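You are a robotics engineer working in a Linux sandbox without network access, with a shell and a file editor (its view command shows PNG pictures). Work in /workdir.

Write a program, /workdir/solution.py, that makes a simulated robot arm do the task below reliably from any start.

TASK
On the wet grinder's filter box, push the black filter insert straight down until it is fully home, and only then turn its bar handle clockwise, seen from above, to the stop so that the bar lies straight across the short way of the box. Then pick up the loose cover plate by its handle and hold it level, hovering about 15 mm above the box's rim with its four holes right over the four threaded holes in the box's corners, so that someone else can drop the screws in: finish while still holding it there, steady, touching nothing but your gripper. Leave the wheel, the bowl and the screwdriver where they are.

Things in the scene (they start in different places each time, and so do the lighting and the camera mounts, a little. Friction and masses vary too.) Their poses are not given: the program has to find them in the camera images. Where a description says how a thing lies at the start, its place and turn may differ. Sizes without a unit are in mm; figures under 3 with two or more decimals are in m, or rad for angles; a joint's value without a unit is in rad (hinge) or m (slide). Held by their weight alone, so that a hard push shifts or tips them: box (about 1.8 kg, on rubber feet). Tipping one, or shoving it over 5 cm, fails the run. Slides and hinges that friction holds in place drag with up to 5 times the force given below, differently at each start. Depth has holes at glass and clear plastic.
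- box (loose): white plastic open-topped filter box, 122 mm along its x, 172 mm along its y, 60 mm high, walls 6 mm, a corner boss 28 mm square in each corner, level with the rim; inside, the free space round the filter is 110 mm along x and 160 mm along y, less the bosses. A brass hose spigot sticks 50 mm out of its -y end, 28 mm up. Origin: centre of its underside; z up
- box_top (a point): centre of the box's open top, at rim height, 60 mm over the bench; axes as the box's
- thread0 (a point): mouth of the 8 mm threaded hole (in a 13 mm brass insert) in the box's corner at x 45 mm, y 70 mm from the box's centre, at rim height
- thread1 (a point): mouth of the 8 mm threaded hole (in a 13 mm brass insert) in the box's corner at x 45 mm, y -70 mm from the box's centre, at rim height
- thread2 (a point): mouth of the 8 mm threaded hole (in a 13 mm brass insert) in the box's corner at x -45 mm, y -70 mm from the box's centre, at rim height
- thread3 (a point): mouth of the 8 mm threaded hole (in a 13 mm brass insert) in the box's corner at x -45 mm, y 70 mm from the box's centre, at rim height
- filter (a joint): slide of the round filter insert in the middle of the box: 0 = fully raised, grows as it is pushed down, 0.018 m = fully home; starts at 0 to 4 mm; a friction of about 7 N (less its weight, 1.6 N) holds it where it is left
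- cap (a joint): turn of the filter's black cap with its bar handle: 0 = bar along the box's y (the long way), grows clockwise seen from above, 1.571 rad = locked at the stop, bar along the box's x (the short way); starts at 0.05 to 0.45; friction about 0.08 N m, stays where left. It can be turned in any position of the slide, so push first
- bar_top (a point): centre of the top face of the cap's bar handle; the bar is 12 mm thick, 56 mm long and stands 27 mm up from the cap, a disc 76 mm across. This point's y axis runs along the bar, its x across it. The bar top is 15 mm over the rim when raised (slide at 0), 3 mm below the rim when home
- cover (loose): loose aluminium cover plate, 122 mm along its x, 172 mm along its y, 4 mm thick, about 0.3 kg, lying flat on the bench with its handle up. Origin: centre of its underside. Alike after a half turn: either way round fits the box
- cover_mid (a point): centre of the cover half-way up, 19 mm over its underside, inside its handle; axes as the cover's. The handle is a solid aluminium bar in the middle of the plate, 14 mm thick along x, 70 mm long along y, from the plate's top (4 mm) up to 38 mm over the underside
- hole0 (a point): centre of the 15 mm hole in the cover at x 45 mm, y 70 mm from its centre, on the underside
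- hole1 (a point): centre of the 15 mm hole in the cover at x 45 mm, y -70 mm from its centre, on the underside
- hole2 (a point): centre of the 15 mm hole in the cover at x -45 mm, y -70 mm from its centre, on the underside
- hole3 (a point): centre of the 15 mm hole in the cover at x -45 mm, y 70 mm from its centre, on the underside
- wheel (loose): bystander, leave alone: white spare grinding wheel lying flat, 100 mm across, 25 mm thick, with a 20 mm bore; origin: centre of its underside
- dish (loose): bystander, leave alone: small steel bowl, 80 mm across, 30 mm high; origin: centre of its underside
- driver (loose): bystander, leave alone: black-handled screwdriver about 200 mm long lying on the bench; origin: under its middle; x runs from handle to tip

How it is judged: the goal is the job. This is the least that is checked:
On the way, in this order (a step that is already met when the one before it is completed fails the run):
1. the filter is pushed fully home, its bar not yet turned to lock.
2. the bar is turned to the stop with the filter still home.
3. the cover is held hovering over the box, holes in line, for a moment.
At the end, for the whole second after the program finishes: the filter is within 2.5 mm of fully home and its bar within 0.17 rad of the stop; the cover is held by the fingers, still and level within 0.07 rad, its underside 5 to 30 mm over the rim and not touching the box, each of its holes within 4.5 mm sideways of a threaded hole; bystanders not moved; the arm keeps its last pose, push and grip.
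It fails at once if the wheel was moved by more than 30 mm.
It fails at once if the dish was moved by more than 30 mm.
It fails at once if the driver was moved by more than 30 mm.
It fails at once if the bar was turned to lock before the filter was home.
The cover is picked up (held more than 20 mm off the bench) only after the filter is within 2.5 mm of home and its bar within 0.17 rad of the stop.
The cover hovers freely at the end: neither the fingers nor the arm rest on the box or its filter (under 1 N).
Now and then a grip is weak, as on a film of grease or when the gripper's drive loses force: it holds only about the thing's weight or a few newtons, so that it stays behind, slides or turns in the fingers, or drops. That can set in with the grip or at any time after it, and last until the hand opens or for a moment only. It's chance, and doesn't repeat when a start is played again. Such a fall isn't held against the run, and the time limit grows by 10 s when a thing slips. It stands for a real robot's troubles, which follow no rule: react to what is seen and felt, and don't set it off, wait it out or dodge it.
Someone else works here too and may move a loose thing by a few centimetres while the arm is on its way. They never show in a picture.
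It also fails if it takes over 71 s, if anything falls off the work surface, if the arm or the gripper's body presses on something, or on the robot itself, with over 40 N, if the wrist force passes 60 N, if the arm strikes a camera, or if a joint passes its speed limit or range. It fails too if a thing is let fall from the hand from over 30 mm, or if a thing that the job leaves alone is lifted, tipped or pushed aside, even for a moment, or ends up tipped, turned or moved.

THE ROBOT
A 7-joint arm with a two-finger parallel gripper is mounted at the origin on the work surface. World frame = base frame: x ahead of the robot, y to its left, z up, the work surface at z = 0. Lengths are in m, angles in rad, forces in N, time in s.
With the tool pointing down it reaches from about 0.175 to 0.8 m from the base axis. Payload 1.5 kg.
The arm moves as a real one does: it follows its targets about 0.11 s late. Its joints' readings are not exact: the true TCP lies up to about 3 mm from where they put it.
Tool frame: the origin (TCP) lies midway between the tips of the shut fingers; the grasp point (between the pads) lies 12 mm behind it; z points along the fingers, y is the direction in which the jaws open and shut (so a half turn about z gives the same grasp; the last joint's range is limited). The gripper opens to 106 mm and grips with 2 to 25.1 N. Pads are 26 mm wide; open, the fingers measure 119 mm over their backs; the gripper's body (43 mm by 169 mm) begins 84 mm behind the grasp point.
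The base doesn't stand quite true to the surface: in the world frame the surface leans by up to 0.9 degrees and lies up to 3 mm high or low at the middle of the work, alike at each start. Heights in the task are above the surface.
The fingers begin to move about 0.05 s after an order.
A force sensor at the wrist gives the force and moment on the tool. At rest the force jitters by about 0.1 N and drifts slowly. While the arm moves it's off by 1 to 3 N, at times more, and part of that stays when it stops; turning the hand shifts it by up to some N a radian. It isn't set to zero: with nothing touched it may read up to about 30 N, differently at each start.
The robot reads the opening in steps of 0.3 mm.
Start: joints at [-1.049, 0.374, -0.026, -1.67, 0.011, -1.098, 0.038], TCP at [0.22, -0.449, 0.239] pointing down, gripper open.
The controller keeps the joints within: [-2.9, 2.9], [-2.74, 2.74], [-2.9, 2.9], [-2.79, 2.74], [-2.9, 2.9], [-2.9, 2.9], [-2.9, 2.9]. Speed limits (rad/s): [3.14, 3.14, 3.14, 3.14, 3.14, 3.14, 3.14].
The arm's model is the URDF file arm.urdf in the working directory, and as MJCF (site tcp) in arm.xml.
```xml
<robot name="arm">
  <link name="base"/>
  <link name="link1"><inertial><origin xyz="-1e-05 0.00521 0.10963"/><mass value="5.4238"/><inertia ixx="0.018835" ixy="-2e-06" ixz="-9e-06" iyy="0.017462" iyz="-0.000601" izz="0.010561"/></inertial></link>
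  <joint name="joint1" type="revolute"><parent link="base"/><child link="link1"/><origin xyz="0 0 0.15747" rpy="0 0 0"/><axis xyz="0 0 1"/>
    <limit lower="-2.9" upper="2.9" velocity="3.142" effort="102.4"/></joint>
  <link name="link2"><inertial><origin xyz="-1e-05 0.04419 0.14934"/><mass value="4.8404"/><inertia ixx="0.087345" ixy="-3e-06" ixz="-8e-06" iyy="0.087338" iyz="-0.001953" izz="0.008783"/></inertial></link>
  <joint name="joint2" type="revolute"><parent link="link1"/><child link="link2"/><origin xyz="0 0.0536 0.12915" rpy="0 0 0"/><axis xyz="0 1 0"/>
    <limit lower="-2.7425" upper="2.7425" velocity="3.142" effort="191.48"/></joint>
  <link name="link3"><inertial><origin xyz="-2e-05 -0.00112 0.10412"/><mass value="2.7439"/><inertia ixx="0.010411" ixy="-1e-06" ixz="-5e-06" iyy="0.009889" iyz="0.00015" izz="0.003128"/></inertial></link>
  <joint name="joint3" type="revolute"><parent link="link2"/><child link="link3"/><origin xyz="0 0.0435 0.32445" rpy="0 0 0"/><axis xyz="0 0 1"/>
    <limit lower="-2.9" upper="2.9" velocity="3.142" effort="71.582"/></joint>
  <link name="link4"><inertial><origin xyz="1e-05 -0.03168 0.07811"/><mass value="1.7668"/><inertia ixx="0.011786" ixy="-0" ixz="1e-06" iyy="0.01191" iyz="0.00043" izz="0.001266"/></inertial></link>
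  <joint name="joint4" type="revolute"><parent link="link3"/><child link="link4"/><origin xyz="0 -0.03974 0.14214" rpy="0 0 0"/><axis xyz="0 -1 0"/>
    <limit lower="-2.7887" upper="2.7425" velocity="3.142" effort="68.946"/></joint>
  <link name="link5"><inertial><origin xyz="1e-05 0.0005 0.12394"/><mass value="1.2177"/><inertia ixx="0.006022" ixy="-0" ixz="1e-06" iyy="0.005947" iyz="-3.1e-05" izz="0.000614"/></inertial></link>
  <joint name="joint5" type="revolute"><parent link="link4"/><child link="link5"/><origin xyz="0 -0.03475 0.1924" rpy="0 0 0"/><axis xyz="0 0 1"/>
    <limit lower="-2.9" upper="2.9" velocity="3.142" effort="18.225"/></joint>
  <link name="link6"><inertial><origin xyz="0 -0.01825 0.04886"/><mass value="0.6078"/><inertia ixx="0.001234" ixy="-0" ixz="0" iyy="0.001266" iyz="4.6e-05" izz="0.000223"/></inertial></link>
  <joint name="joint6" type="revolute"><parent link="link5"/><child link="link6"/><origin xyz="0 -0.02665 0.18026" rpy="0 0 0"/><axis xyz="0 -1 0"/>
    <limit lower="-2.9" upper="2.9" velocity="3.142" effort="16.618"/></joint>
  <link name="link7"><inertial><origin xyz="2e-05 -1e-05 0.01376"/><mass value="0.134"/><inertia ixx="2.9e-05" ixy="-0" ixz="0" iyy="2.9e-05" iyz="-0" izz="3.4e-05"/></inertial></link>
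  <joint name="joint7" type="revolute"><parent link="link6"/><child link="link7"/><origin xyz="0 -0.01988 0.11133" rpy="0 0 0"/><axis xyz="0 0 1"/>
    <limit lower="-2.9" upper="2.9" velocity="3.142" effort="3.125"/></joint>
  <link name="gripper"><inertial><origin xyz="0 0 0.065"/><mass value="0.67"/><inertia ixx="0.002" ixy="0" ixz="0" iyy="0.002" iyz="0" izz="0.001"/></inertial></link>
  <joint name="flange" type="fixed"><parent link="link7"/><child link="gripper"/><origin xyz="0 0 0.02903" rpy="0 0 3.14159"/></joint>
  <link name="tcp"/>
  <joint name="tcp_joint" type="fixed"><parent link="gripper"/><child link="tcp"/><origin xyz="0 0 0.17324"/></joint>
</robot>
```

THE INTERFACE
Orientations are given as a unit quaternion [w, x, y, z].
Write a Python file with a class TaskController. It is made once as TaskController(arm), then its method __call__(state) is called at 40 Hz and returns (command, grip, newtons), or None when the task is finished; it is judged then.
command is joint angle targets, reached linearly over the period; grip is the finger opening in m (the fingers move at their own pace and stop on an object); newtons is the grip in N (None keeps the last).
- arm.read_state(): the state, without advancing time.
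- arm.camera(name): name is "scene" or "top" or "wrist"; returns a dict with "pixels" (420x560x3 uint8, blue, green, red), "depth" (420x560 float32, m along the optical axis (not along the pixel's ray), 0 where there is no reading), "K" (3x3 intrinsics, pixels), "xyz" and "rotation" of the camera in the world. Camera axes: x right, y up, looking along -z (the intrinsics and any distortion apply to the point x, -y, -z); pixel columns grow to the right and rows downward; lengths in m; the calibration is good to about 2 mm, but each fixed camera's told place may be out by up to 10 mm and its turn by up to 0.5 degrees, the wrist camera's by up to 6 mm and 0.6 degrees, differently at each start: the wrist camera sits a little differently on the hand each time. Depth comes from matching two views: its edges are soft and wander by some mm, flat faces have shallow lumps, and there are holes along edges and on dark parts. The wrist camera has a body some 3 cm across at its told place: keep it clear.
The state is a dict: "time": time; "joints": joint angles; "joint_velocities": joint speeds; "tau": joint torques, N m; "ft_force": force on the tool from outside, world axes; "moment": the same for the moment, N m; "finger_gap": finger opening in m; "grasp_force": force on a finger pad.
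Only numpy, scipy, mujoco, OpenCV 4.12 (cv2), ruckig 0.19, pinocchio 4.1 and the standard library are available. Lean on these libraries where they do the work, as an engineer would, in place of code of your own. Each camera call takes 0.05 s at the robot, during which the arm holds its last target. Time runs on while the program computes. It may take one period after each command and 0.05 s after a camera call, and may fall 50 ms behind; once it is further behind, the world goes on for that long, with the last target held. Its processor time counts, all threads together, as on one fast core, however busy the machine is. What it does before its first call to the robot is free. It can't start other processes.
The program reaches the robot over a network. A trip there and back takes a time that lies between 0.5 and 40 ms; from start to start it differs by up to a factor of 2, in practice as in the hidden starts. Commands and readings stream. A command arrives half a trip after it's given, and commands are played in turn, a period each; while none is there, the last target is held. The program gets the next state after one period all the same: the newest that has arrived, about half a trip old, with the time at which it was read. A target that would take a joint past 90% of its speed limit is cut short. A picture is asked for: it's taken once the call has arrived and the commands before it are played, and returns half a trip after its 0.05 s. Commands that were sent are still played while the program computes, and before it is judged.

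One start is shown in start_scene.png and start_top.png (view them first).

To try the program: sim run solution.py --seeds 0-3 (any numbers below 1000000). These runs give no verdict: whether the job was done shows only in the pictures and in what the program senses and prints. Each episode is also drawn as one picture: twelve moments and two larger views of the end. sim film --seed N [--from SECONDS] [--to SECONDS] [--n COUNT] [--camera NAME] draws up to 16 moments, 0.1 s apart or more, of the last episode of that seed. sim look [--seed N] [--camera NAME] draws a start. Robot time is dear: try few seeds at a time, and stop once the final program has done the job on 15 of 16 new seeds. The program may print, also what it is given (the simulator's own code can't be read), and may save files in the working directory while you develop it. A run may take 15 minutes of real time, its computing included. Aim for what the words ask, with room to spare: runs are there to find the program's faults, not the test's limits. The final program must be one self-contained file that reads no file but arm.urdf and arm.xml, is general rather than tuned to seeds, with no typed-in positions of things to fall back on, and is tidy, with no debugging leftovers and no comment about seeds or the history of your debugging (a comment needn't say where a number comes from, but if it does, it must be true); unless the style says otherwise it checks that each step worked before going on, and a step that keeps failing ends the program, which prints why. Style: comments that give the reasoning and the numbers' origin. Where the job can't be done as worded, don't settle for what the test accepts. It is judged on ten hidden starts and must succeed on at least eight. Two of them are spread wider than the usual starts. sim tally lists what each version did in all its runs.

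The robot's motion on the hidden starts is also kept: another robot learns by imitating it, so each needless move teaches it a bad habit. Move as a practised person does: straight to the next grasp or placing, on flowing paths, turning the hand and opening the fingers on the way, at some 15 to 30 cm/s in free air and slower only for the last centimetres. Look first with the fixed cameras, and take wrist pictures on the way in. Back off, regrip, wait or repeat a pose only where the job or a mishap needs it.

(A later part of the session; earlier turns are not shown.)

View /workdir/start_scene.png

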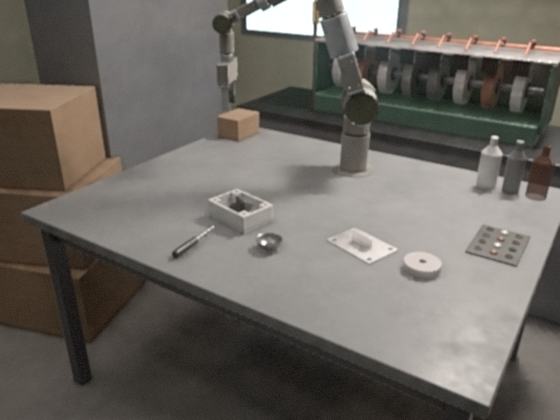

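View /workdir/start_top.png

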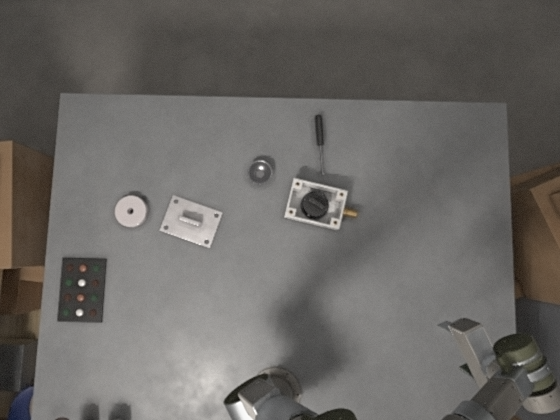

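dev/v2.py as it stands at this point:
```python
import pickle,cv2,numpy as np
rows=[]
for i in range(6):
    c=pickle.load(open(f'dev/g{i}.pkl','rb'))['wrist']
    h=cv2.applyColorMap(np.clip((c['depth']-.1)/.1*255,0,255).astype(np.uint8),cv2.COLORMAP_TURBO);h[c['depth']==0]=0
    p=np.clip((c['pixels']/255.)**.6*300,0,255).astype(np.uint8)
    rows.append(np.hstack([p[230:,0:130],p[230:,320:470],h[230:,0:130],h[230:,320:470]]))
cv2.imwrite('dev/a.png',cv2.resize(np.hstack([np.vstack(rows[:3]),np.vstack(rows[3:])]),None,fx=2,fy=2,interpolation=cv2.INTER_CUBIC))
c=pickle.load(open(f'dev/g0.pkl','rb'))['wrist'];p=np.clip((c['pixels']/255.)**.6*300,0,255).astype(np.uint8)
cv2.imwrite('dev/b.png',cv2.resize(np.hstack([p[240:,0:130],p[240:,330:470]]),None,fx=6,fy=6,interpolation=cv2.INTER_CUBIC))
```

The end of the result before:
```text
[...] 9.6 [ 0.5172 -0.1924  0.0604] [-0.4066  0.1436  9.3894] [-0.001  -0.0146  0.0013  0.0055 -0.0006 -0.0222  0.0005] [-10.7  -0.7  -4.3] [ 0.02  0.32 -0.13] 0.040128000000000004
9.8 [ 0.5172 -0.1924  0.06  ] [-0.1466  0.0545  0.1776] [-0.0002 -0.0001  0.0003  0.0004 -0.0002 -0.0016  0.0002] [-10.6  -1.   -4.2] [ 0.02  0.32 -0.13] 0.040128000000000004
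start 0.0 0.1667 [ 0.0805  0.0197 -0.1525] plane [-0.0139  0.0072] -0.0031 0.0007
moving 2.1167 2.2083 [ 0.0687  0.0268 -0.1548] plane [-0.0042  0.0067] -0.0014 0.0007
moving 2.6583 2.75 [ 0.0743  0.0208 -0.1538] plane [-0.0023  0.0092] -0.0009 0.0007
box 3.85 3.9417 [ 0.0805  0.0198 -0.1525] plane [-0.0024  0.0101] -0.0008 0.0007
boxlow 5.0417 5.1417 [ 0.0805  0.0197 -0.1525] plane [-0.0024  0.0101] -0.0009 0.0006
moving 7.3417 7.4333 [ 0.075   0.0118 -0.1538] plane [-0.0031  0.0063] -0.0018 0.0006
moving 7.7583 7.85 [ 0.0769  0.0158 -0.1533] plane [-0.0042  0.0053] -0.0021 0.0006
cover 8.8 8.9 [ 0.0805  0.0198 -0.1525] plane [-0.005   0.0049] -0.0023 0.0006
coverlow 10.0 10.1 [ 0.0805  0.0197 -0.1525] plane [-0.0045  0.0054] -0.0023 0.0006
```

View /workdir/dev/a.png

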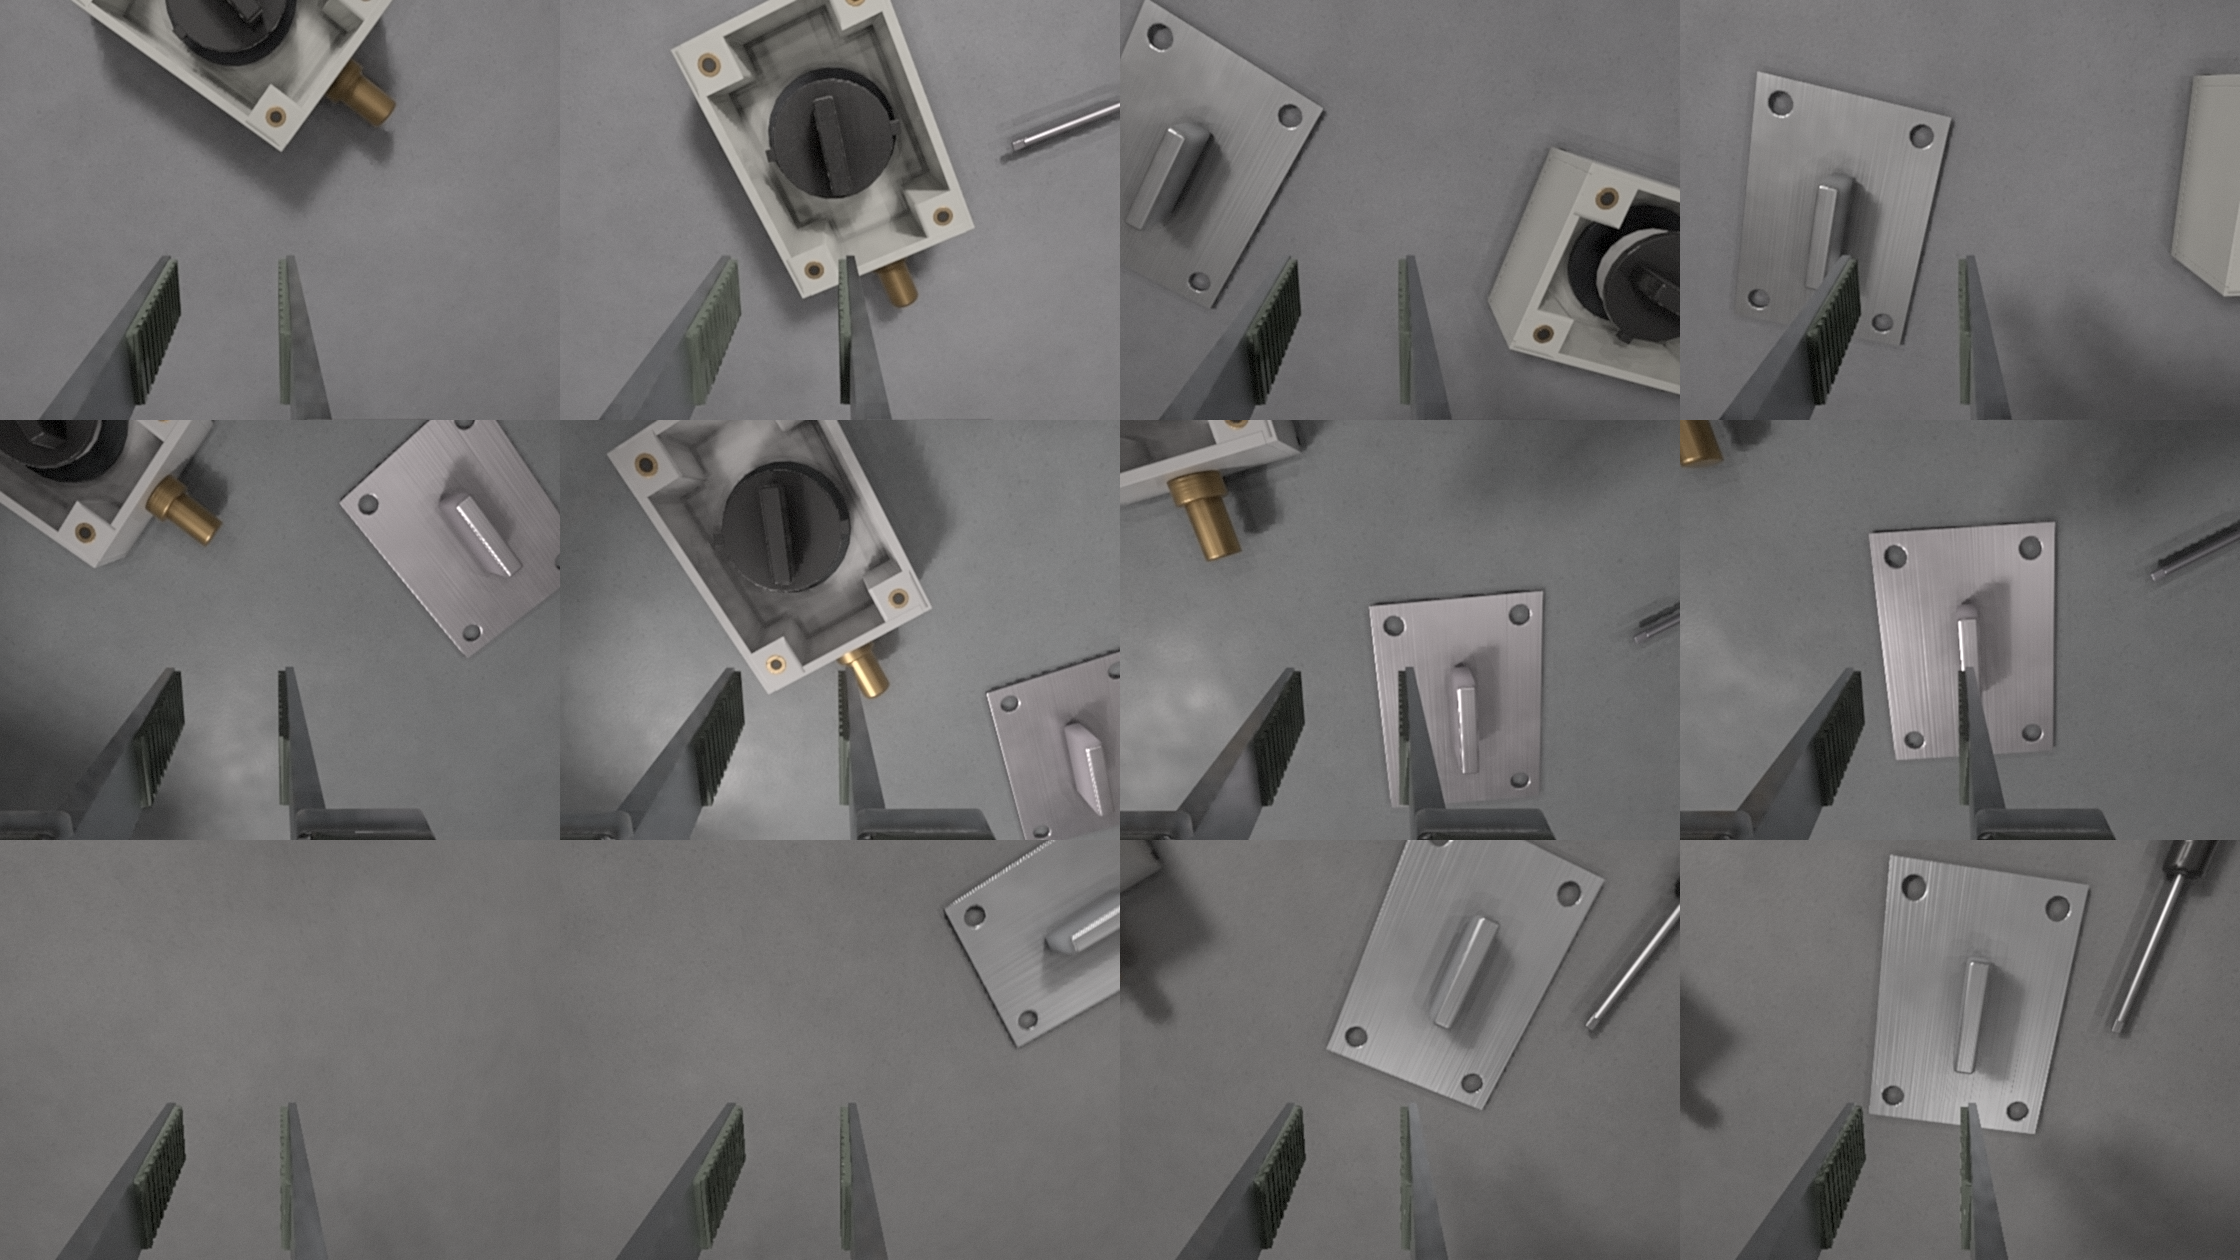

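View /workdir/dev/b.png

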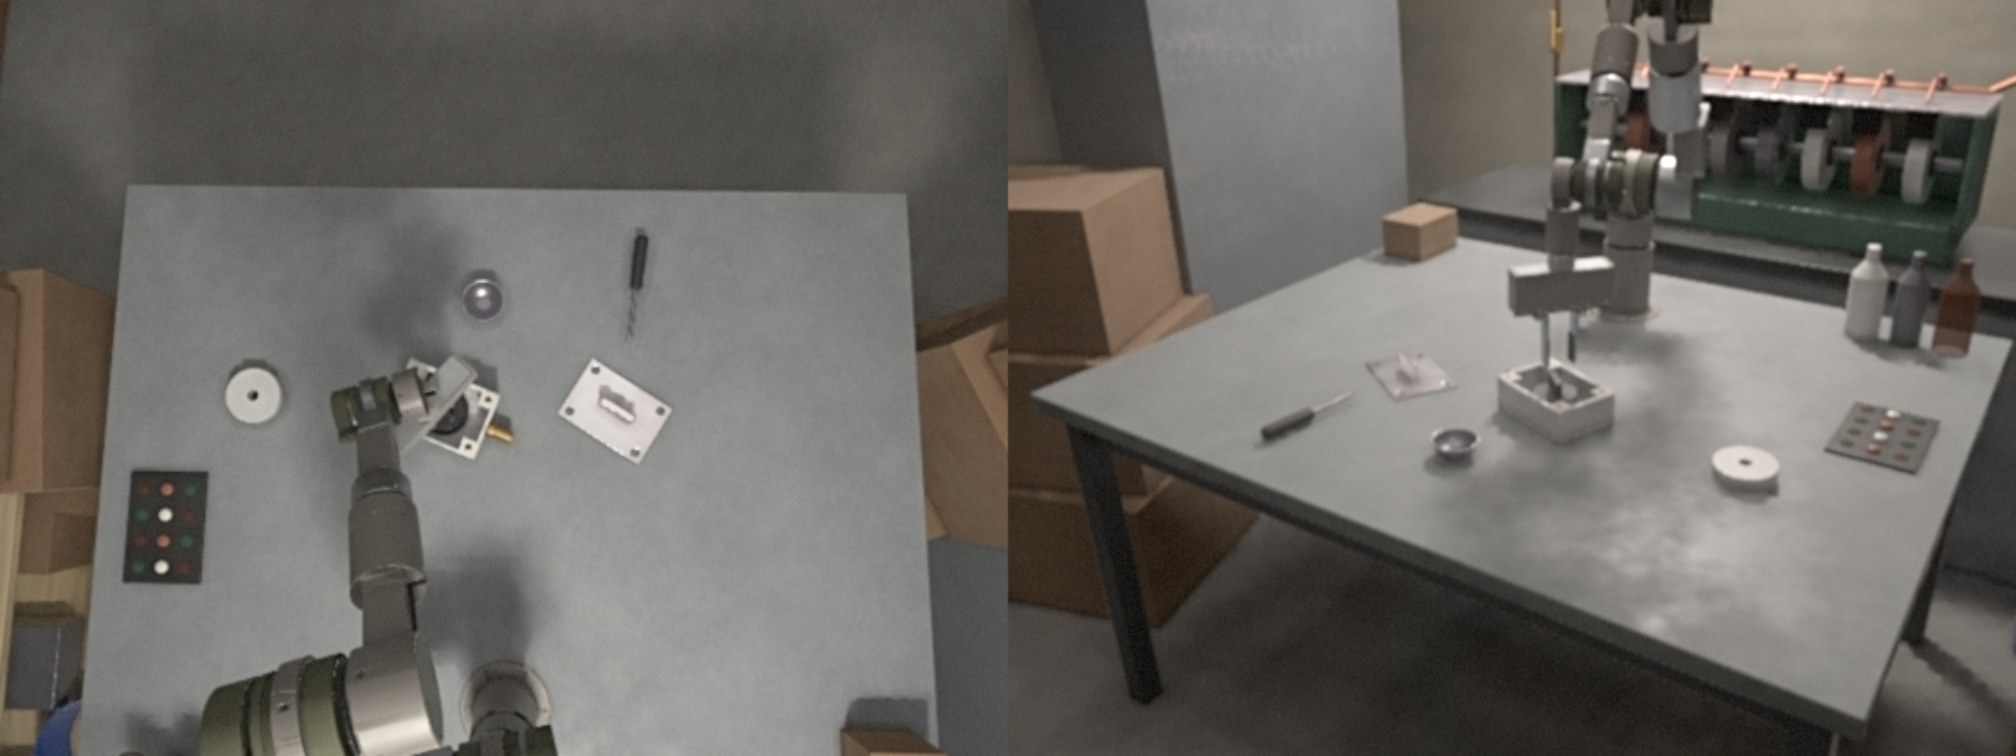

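```bash
cd /workdir; cat > dev/fg.py <<'E'
import pickle,cv2,numpy as np,mujoco
np.set_printoptions(precision=2,suppress=True,linewidth=200)
from scipy.spatial.transform import Rotation as Ro
from scipy.optimize import least_squares
m=mujoco.MjModel.from_xml_path('arm.xml');D=mujoco.MjData(m)
def fk(q):
    D.qpos[:]=q;mujoco.mj_kinematics(m,D);return D.site_xpos[0].copy(),D.site_xmat[0].reshape(3,3).copy()
d=pickle.load(open('dev/g0.pkl','rb'));c=d['wrist'];p,R=fk(d['st']['joints']);K=c['K']
t0=R.T@(c['xyz']-p)*1e3;R0=R.T@Ro.from_quat(np.roll(c['rotation'],-1)).as_matrix()@np.diag([1,-1,-1])
# hand-read corners in seed 0 (6x zoom picture)
L=lambda x,y:((x+.5)/6-.5,240+(y+.5)/6-.5)
Rr=lambda x,y:(330+(x-780+.5)/6-.5,240+(y+.5)/6-.5)
def proj(P,x):
    q=(P-t0-x[:3])@R0;return q[:,:2]/q[:,2:]*K[0,0]+K[:2,2]
obs=np.array([L(556,120),L(602,452),Rr(977,116),Rr(953,445)])
g=52.93
P=np.array([[13,-g,0],[-13,-g,0],[13,g,0],[-13,g,0]])
r=least_squares(lambda x:(proj(P,x)-obs).ravel(),np.zeros(3));print(r.x,r.fun)
def back(uv,axis,val):
    ray=R0@np.r_[(np.array(uv)-K[:2,2])/K[0,0],1];o=t0+r.x;return o+ray*(val-o[axis])/ray[axis]
for n,uv in dict(lo=L(474,96),li=L(522,96),ro=Rr(1064,90),ri=Rr(1017,91)).items(): print(n,back(uv,2,0),back(uv,0,13),back(uv,0,14))
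for n,uv in dict(lo=L(0,478),ro=Rr(1619,872),ro2=Rr(1330,440)).items(): print(n,back(uv,0,13),back(uv,0,14),back(uv,0,15))
for n,uv in dict(l=L(205,985),r=Rr(1152,980)).items(): print(n,back(uv,0,-13))
E
python3 dev/fg.py
```

```text
[-0.71 -0.59  3.52] [ 0.08 -1.77  0.63  1.1  -0.46 -1.29 -0.24  2.11]
lo [ 13.95 -58.2    0.  ] [ 13.   -59.32   2.16] [ 14.   -58.14  -0.11]
li [ 13.95 -55.06  -0.  ] [ 13.   -56.13   2.15] [ 14.   -55.01  -0.11]
ro [14.29 58.71  0.  ] [13.   59.49  2.94] [14.   58.88  0.66]
ri [14.22 55.65  0.  ] [13.   56.33  2.78] [14.   55.77  0.5 ]
lo [ 13.   -61.49 -43.47] [ 14.   -60.28 -45.05] [ 15.   -59.07 -46.63]
ro [ 13.    63.38 -70.66] [ 14.    62.72 -71.83] [ 15.    62.06 -73.01]
ro2 [ 13.    62.65 -40.19] [ 14.    61.99 -41.82] [ 15.    61.34 -43.45]
l [-13.   -53.41 -48.02]
r [-13.    53.83 -47.75]
```

```bash
cd /workdir; cat > dev/fg2.py <<'E'
exec(open('dev/fg.py').read().split('obs=')[0])
import glob
def model(G,gap):
    a,z0,e,b,t,k,e2=G;g=gap/2;P=[];T=[]
    def seg(p,q,n):
        p=np.array(p,float);q=np.array(q,float)
        for u in (np.arange(n)+.5)/n: P.append(p+(q-p)*u);T.append((q-p)/np.linalg.norm(q-p))
    for s in(-1,1):
        seg((b,s*(g+t+k*2),-2),(b,s*(g+t+k*42),-42),14)
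        seg((b,s*(g+3.5),0),(b,s*(g+5.2),0),3)
        seg((10,s*(g+e),z0),(-10,s*(g+e),z0),10)
        seg((-a,s*(g+e2),-3),(-a,s*(g+e2),-45),14)
    return np.array(P),np.array(T)
def pr(P,x):
    q=(P-t0-x[:3])@(Ro.from_rotvec(x[3:]/57.3).as_matrix()@R0);return q[:,:2]/q[:,2:]*K[0,0]+K[:2,2]
ims=[(pickle.load(open(f'dev/g{i}.pkl','rb'))['wrist']['pixels'],105.86) for i in range(6)]
def samp(im,uv): return cv2.remap(im,uv[...,0].astype('f4'),uv[...,1].astype('f4'),cv2.INTER_LINEAR,borderMode=cv2.BORDER_REPLICATE)
def meas(im,P,T,x,r):
    uv=pr(P,x);d=pr(P+T,x)-uv;d/=np.linalg.norm(d,axis=1)[:,None];n=d@[[0,1],[-1,0]]
    s=np.arange(-r,r+.01,.25);q=uv[:,None]+s[None,:,None]*n[:,None]
    g=np.linalg.norm(samp(im,q+.7*n[:,None])-samp(im,q-.7*n[:,None]),axis=-1)
    return uv+s[g.argmax(1)][:,None]*n,n
G=np.array([12,0,0,13,6,.05,0.]);X=[]
ims=[(cv2.GaussianBlur(i.astype('f4'),(0,0),.8),g) for i,g in ims]
for im,gap in ims:
    P,T=model(G,gap);best=[]
    gx=cv2.Sobel(im,cv2.CV_32F,1,0);gy=cv2.Sobel(im,cv2.CV_32F,0,1)
    uv=pr(P,np.zeros(6));d=pr(P+T,np.zeros(6))-uv;d/=np.linalg.norm(d,axis=1)[:,None];n=d@[[0,1],[-1,0]]
    r=np.arange(-9,9.1,1.);O=np.stack(np.meshgrid(r,r,r),-1).reshape(-1,3)
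    q=(P[None]-t0-O[:,None])@R0;uv=q[...,:2]/q[...,2:]*K[0,0]+K[:2,2]
    sc=np.sqrt(np.linalg.norm(samp(gx,uv)*n[:,:1]+samp(gy,uv)*n[:,1:],axis=-1)).mean(1);X.append(np.r_[O[sc.argmax()],0,0,0]);print(X[-1],sc.max())
X=np.array(X)
for r in(3,2,2,1.5,1.5):
    M=[meas(im,*model(G,gap),x,r) for (im,gap),x in zip(ims,X)]
    def f(v):
        G=v[:7];X=v[7:].reshape(-1,6)
        return np.concatenate([((pr(model(G,105.86)[0],x)-u)*n).sum(1) for x,(u,n) in zip(X,M)]+[X[:,3:].ravel()/.35*.5,[G[2]*5,(G[3]-13)*2,G[1]*.5]])
    o=least_squares(f,np.r_[G,X.ravel()],loss='soft_l1',f_scale=.5);G=o.x[:7];X=o.x[7:].reshape(-1,6)
    print(G,np.median(abs(o.fun)))
print(X,X.mean(0))
rows=[]
for (im,gap),x in zip(ims,X):
    I=cv2.resize(np.clip((im/255)**.6*300,0,255).astype('u1'),None,fx=3,fy=3)
    for u in pr(model(G,gap)[0],x): cv2.circle(I,tuple(((u+.5)*3-.5).round().astype(int)),1,(0,0,255),-1)
    rows.append(np.hstack([I[690:,:390],I[690:,990:1320]]))
cv2.imwrite('dev/a.png',np.vstack([np.hstack(rows[:3]),np.hstack(rows[3:])]))
E
python3 dev/fg2.py
```

View /workdir/dev/a.png

```text
[-2. -1.  4.  0.  0.  0.] 13.639722021040043
[ 2. -3.  5.  0.  0.  0.] 13.653065312307346
[ 3. -1.  0.  0.  0.  0.] 13.01894778857659
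[1. 3. 2. 0. 0. 0.] 12.592967170973008
[-5. -2. -2.  0.  0.  0.] 15.061474454563184
[-2. -1. -4.  0.  0.  0.] 13.94060734807188
[12.07 -1.82 -0.   13.01  6.23  0.05  0.44] 0.21540013058712582
[11.86 -1.97 -0.   13.    6.29  0.04  0.32] 0.22047911354552188
[11.83 -1.79 -0.   13.    6.23  0.04  0.3 ] 0.22849362667233536
[11.82 -1.88 -0.   13.    6.25  0.04  0.32] 0.23395465205189653
[11.77 -1.79 -0.   13.    6.22  0.04  0.25] 0.2354628837393879
[[-1.54 -2.2   1.68 -0.5   0.13 -0.07]
 [ 2.08 -3.89  1.14 -0.63  0.1   0.11]
 [ 3.63 -2.12 -1.27  0.03 -0.01 -0.38]
 [ 0.88  3.07 -0.04 -0.16  0.26  0.01]
 [-5.2  -2.42 -3.41  0.01  0.1  -0.29]
 [-2.27 -0.69 -5.54 -0.09  0.2   0.16]] [-0.4  -1.37 -1.24 -0.22  0.13 -0.08]
```

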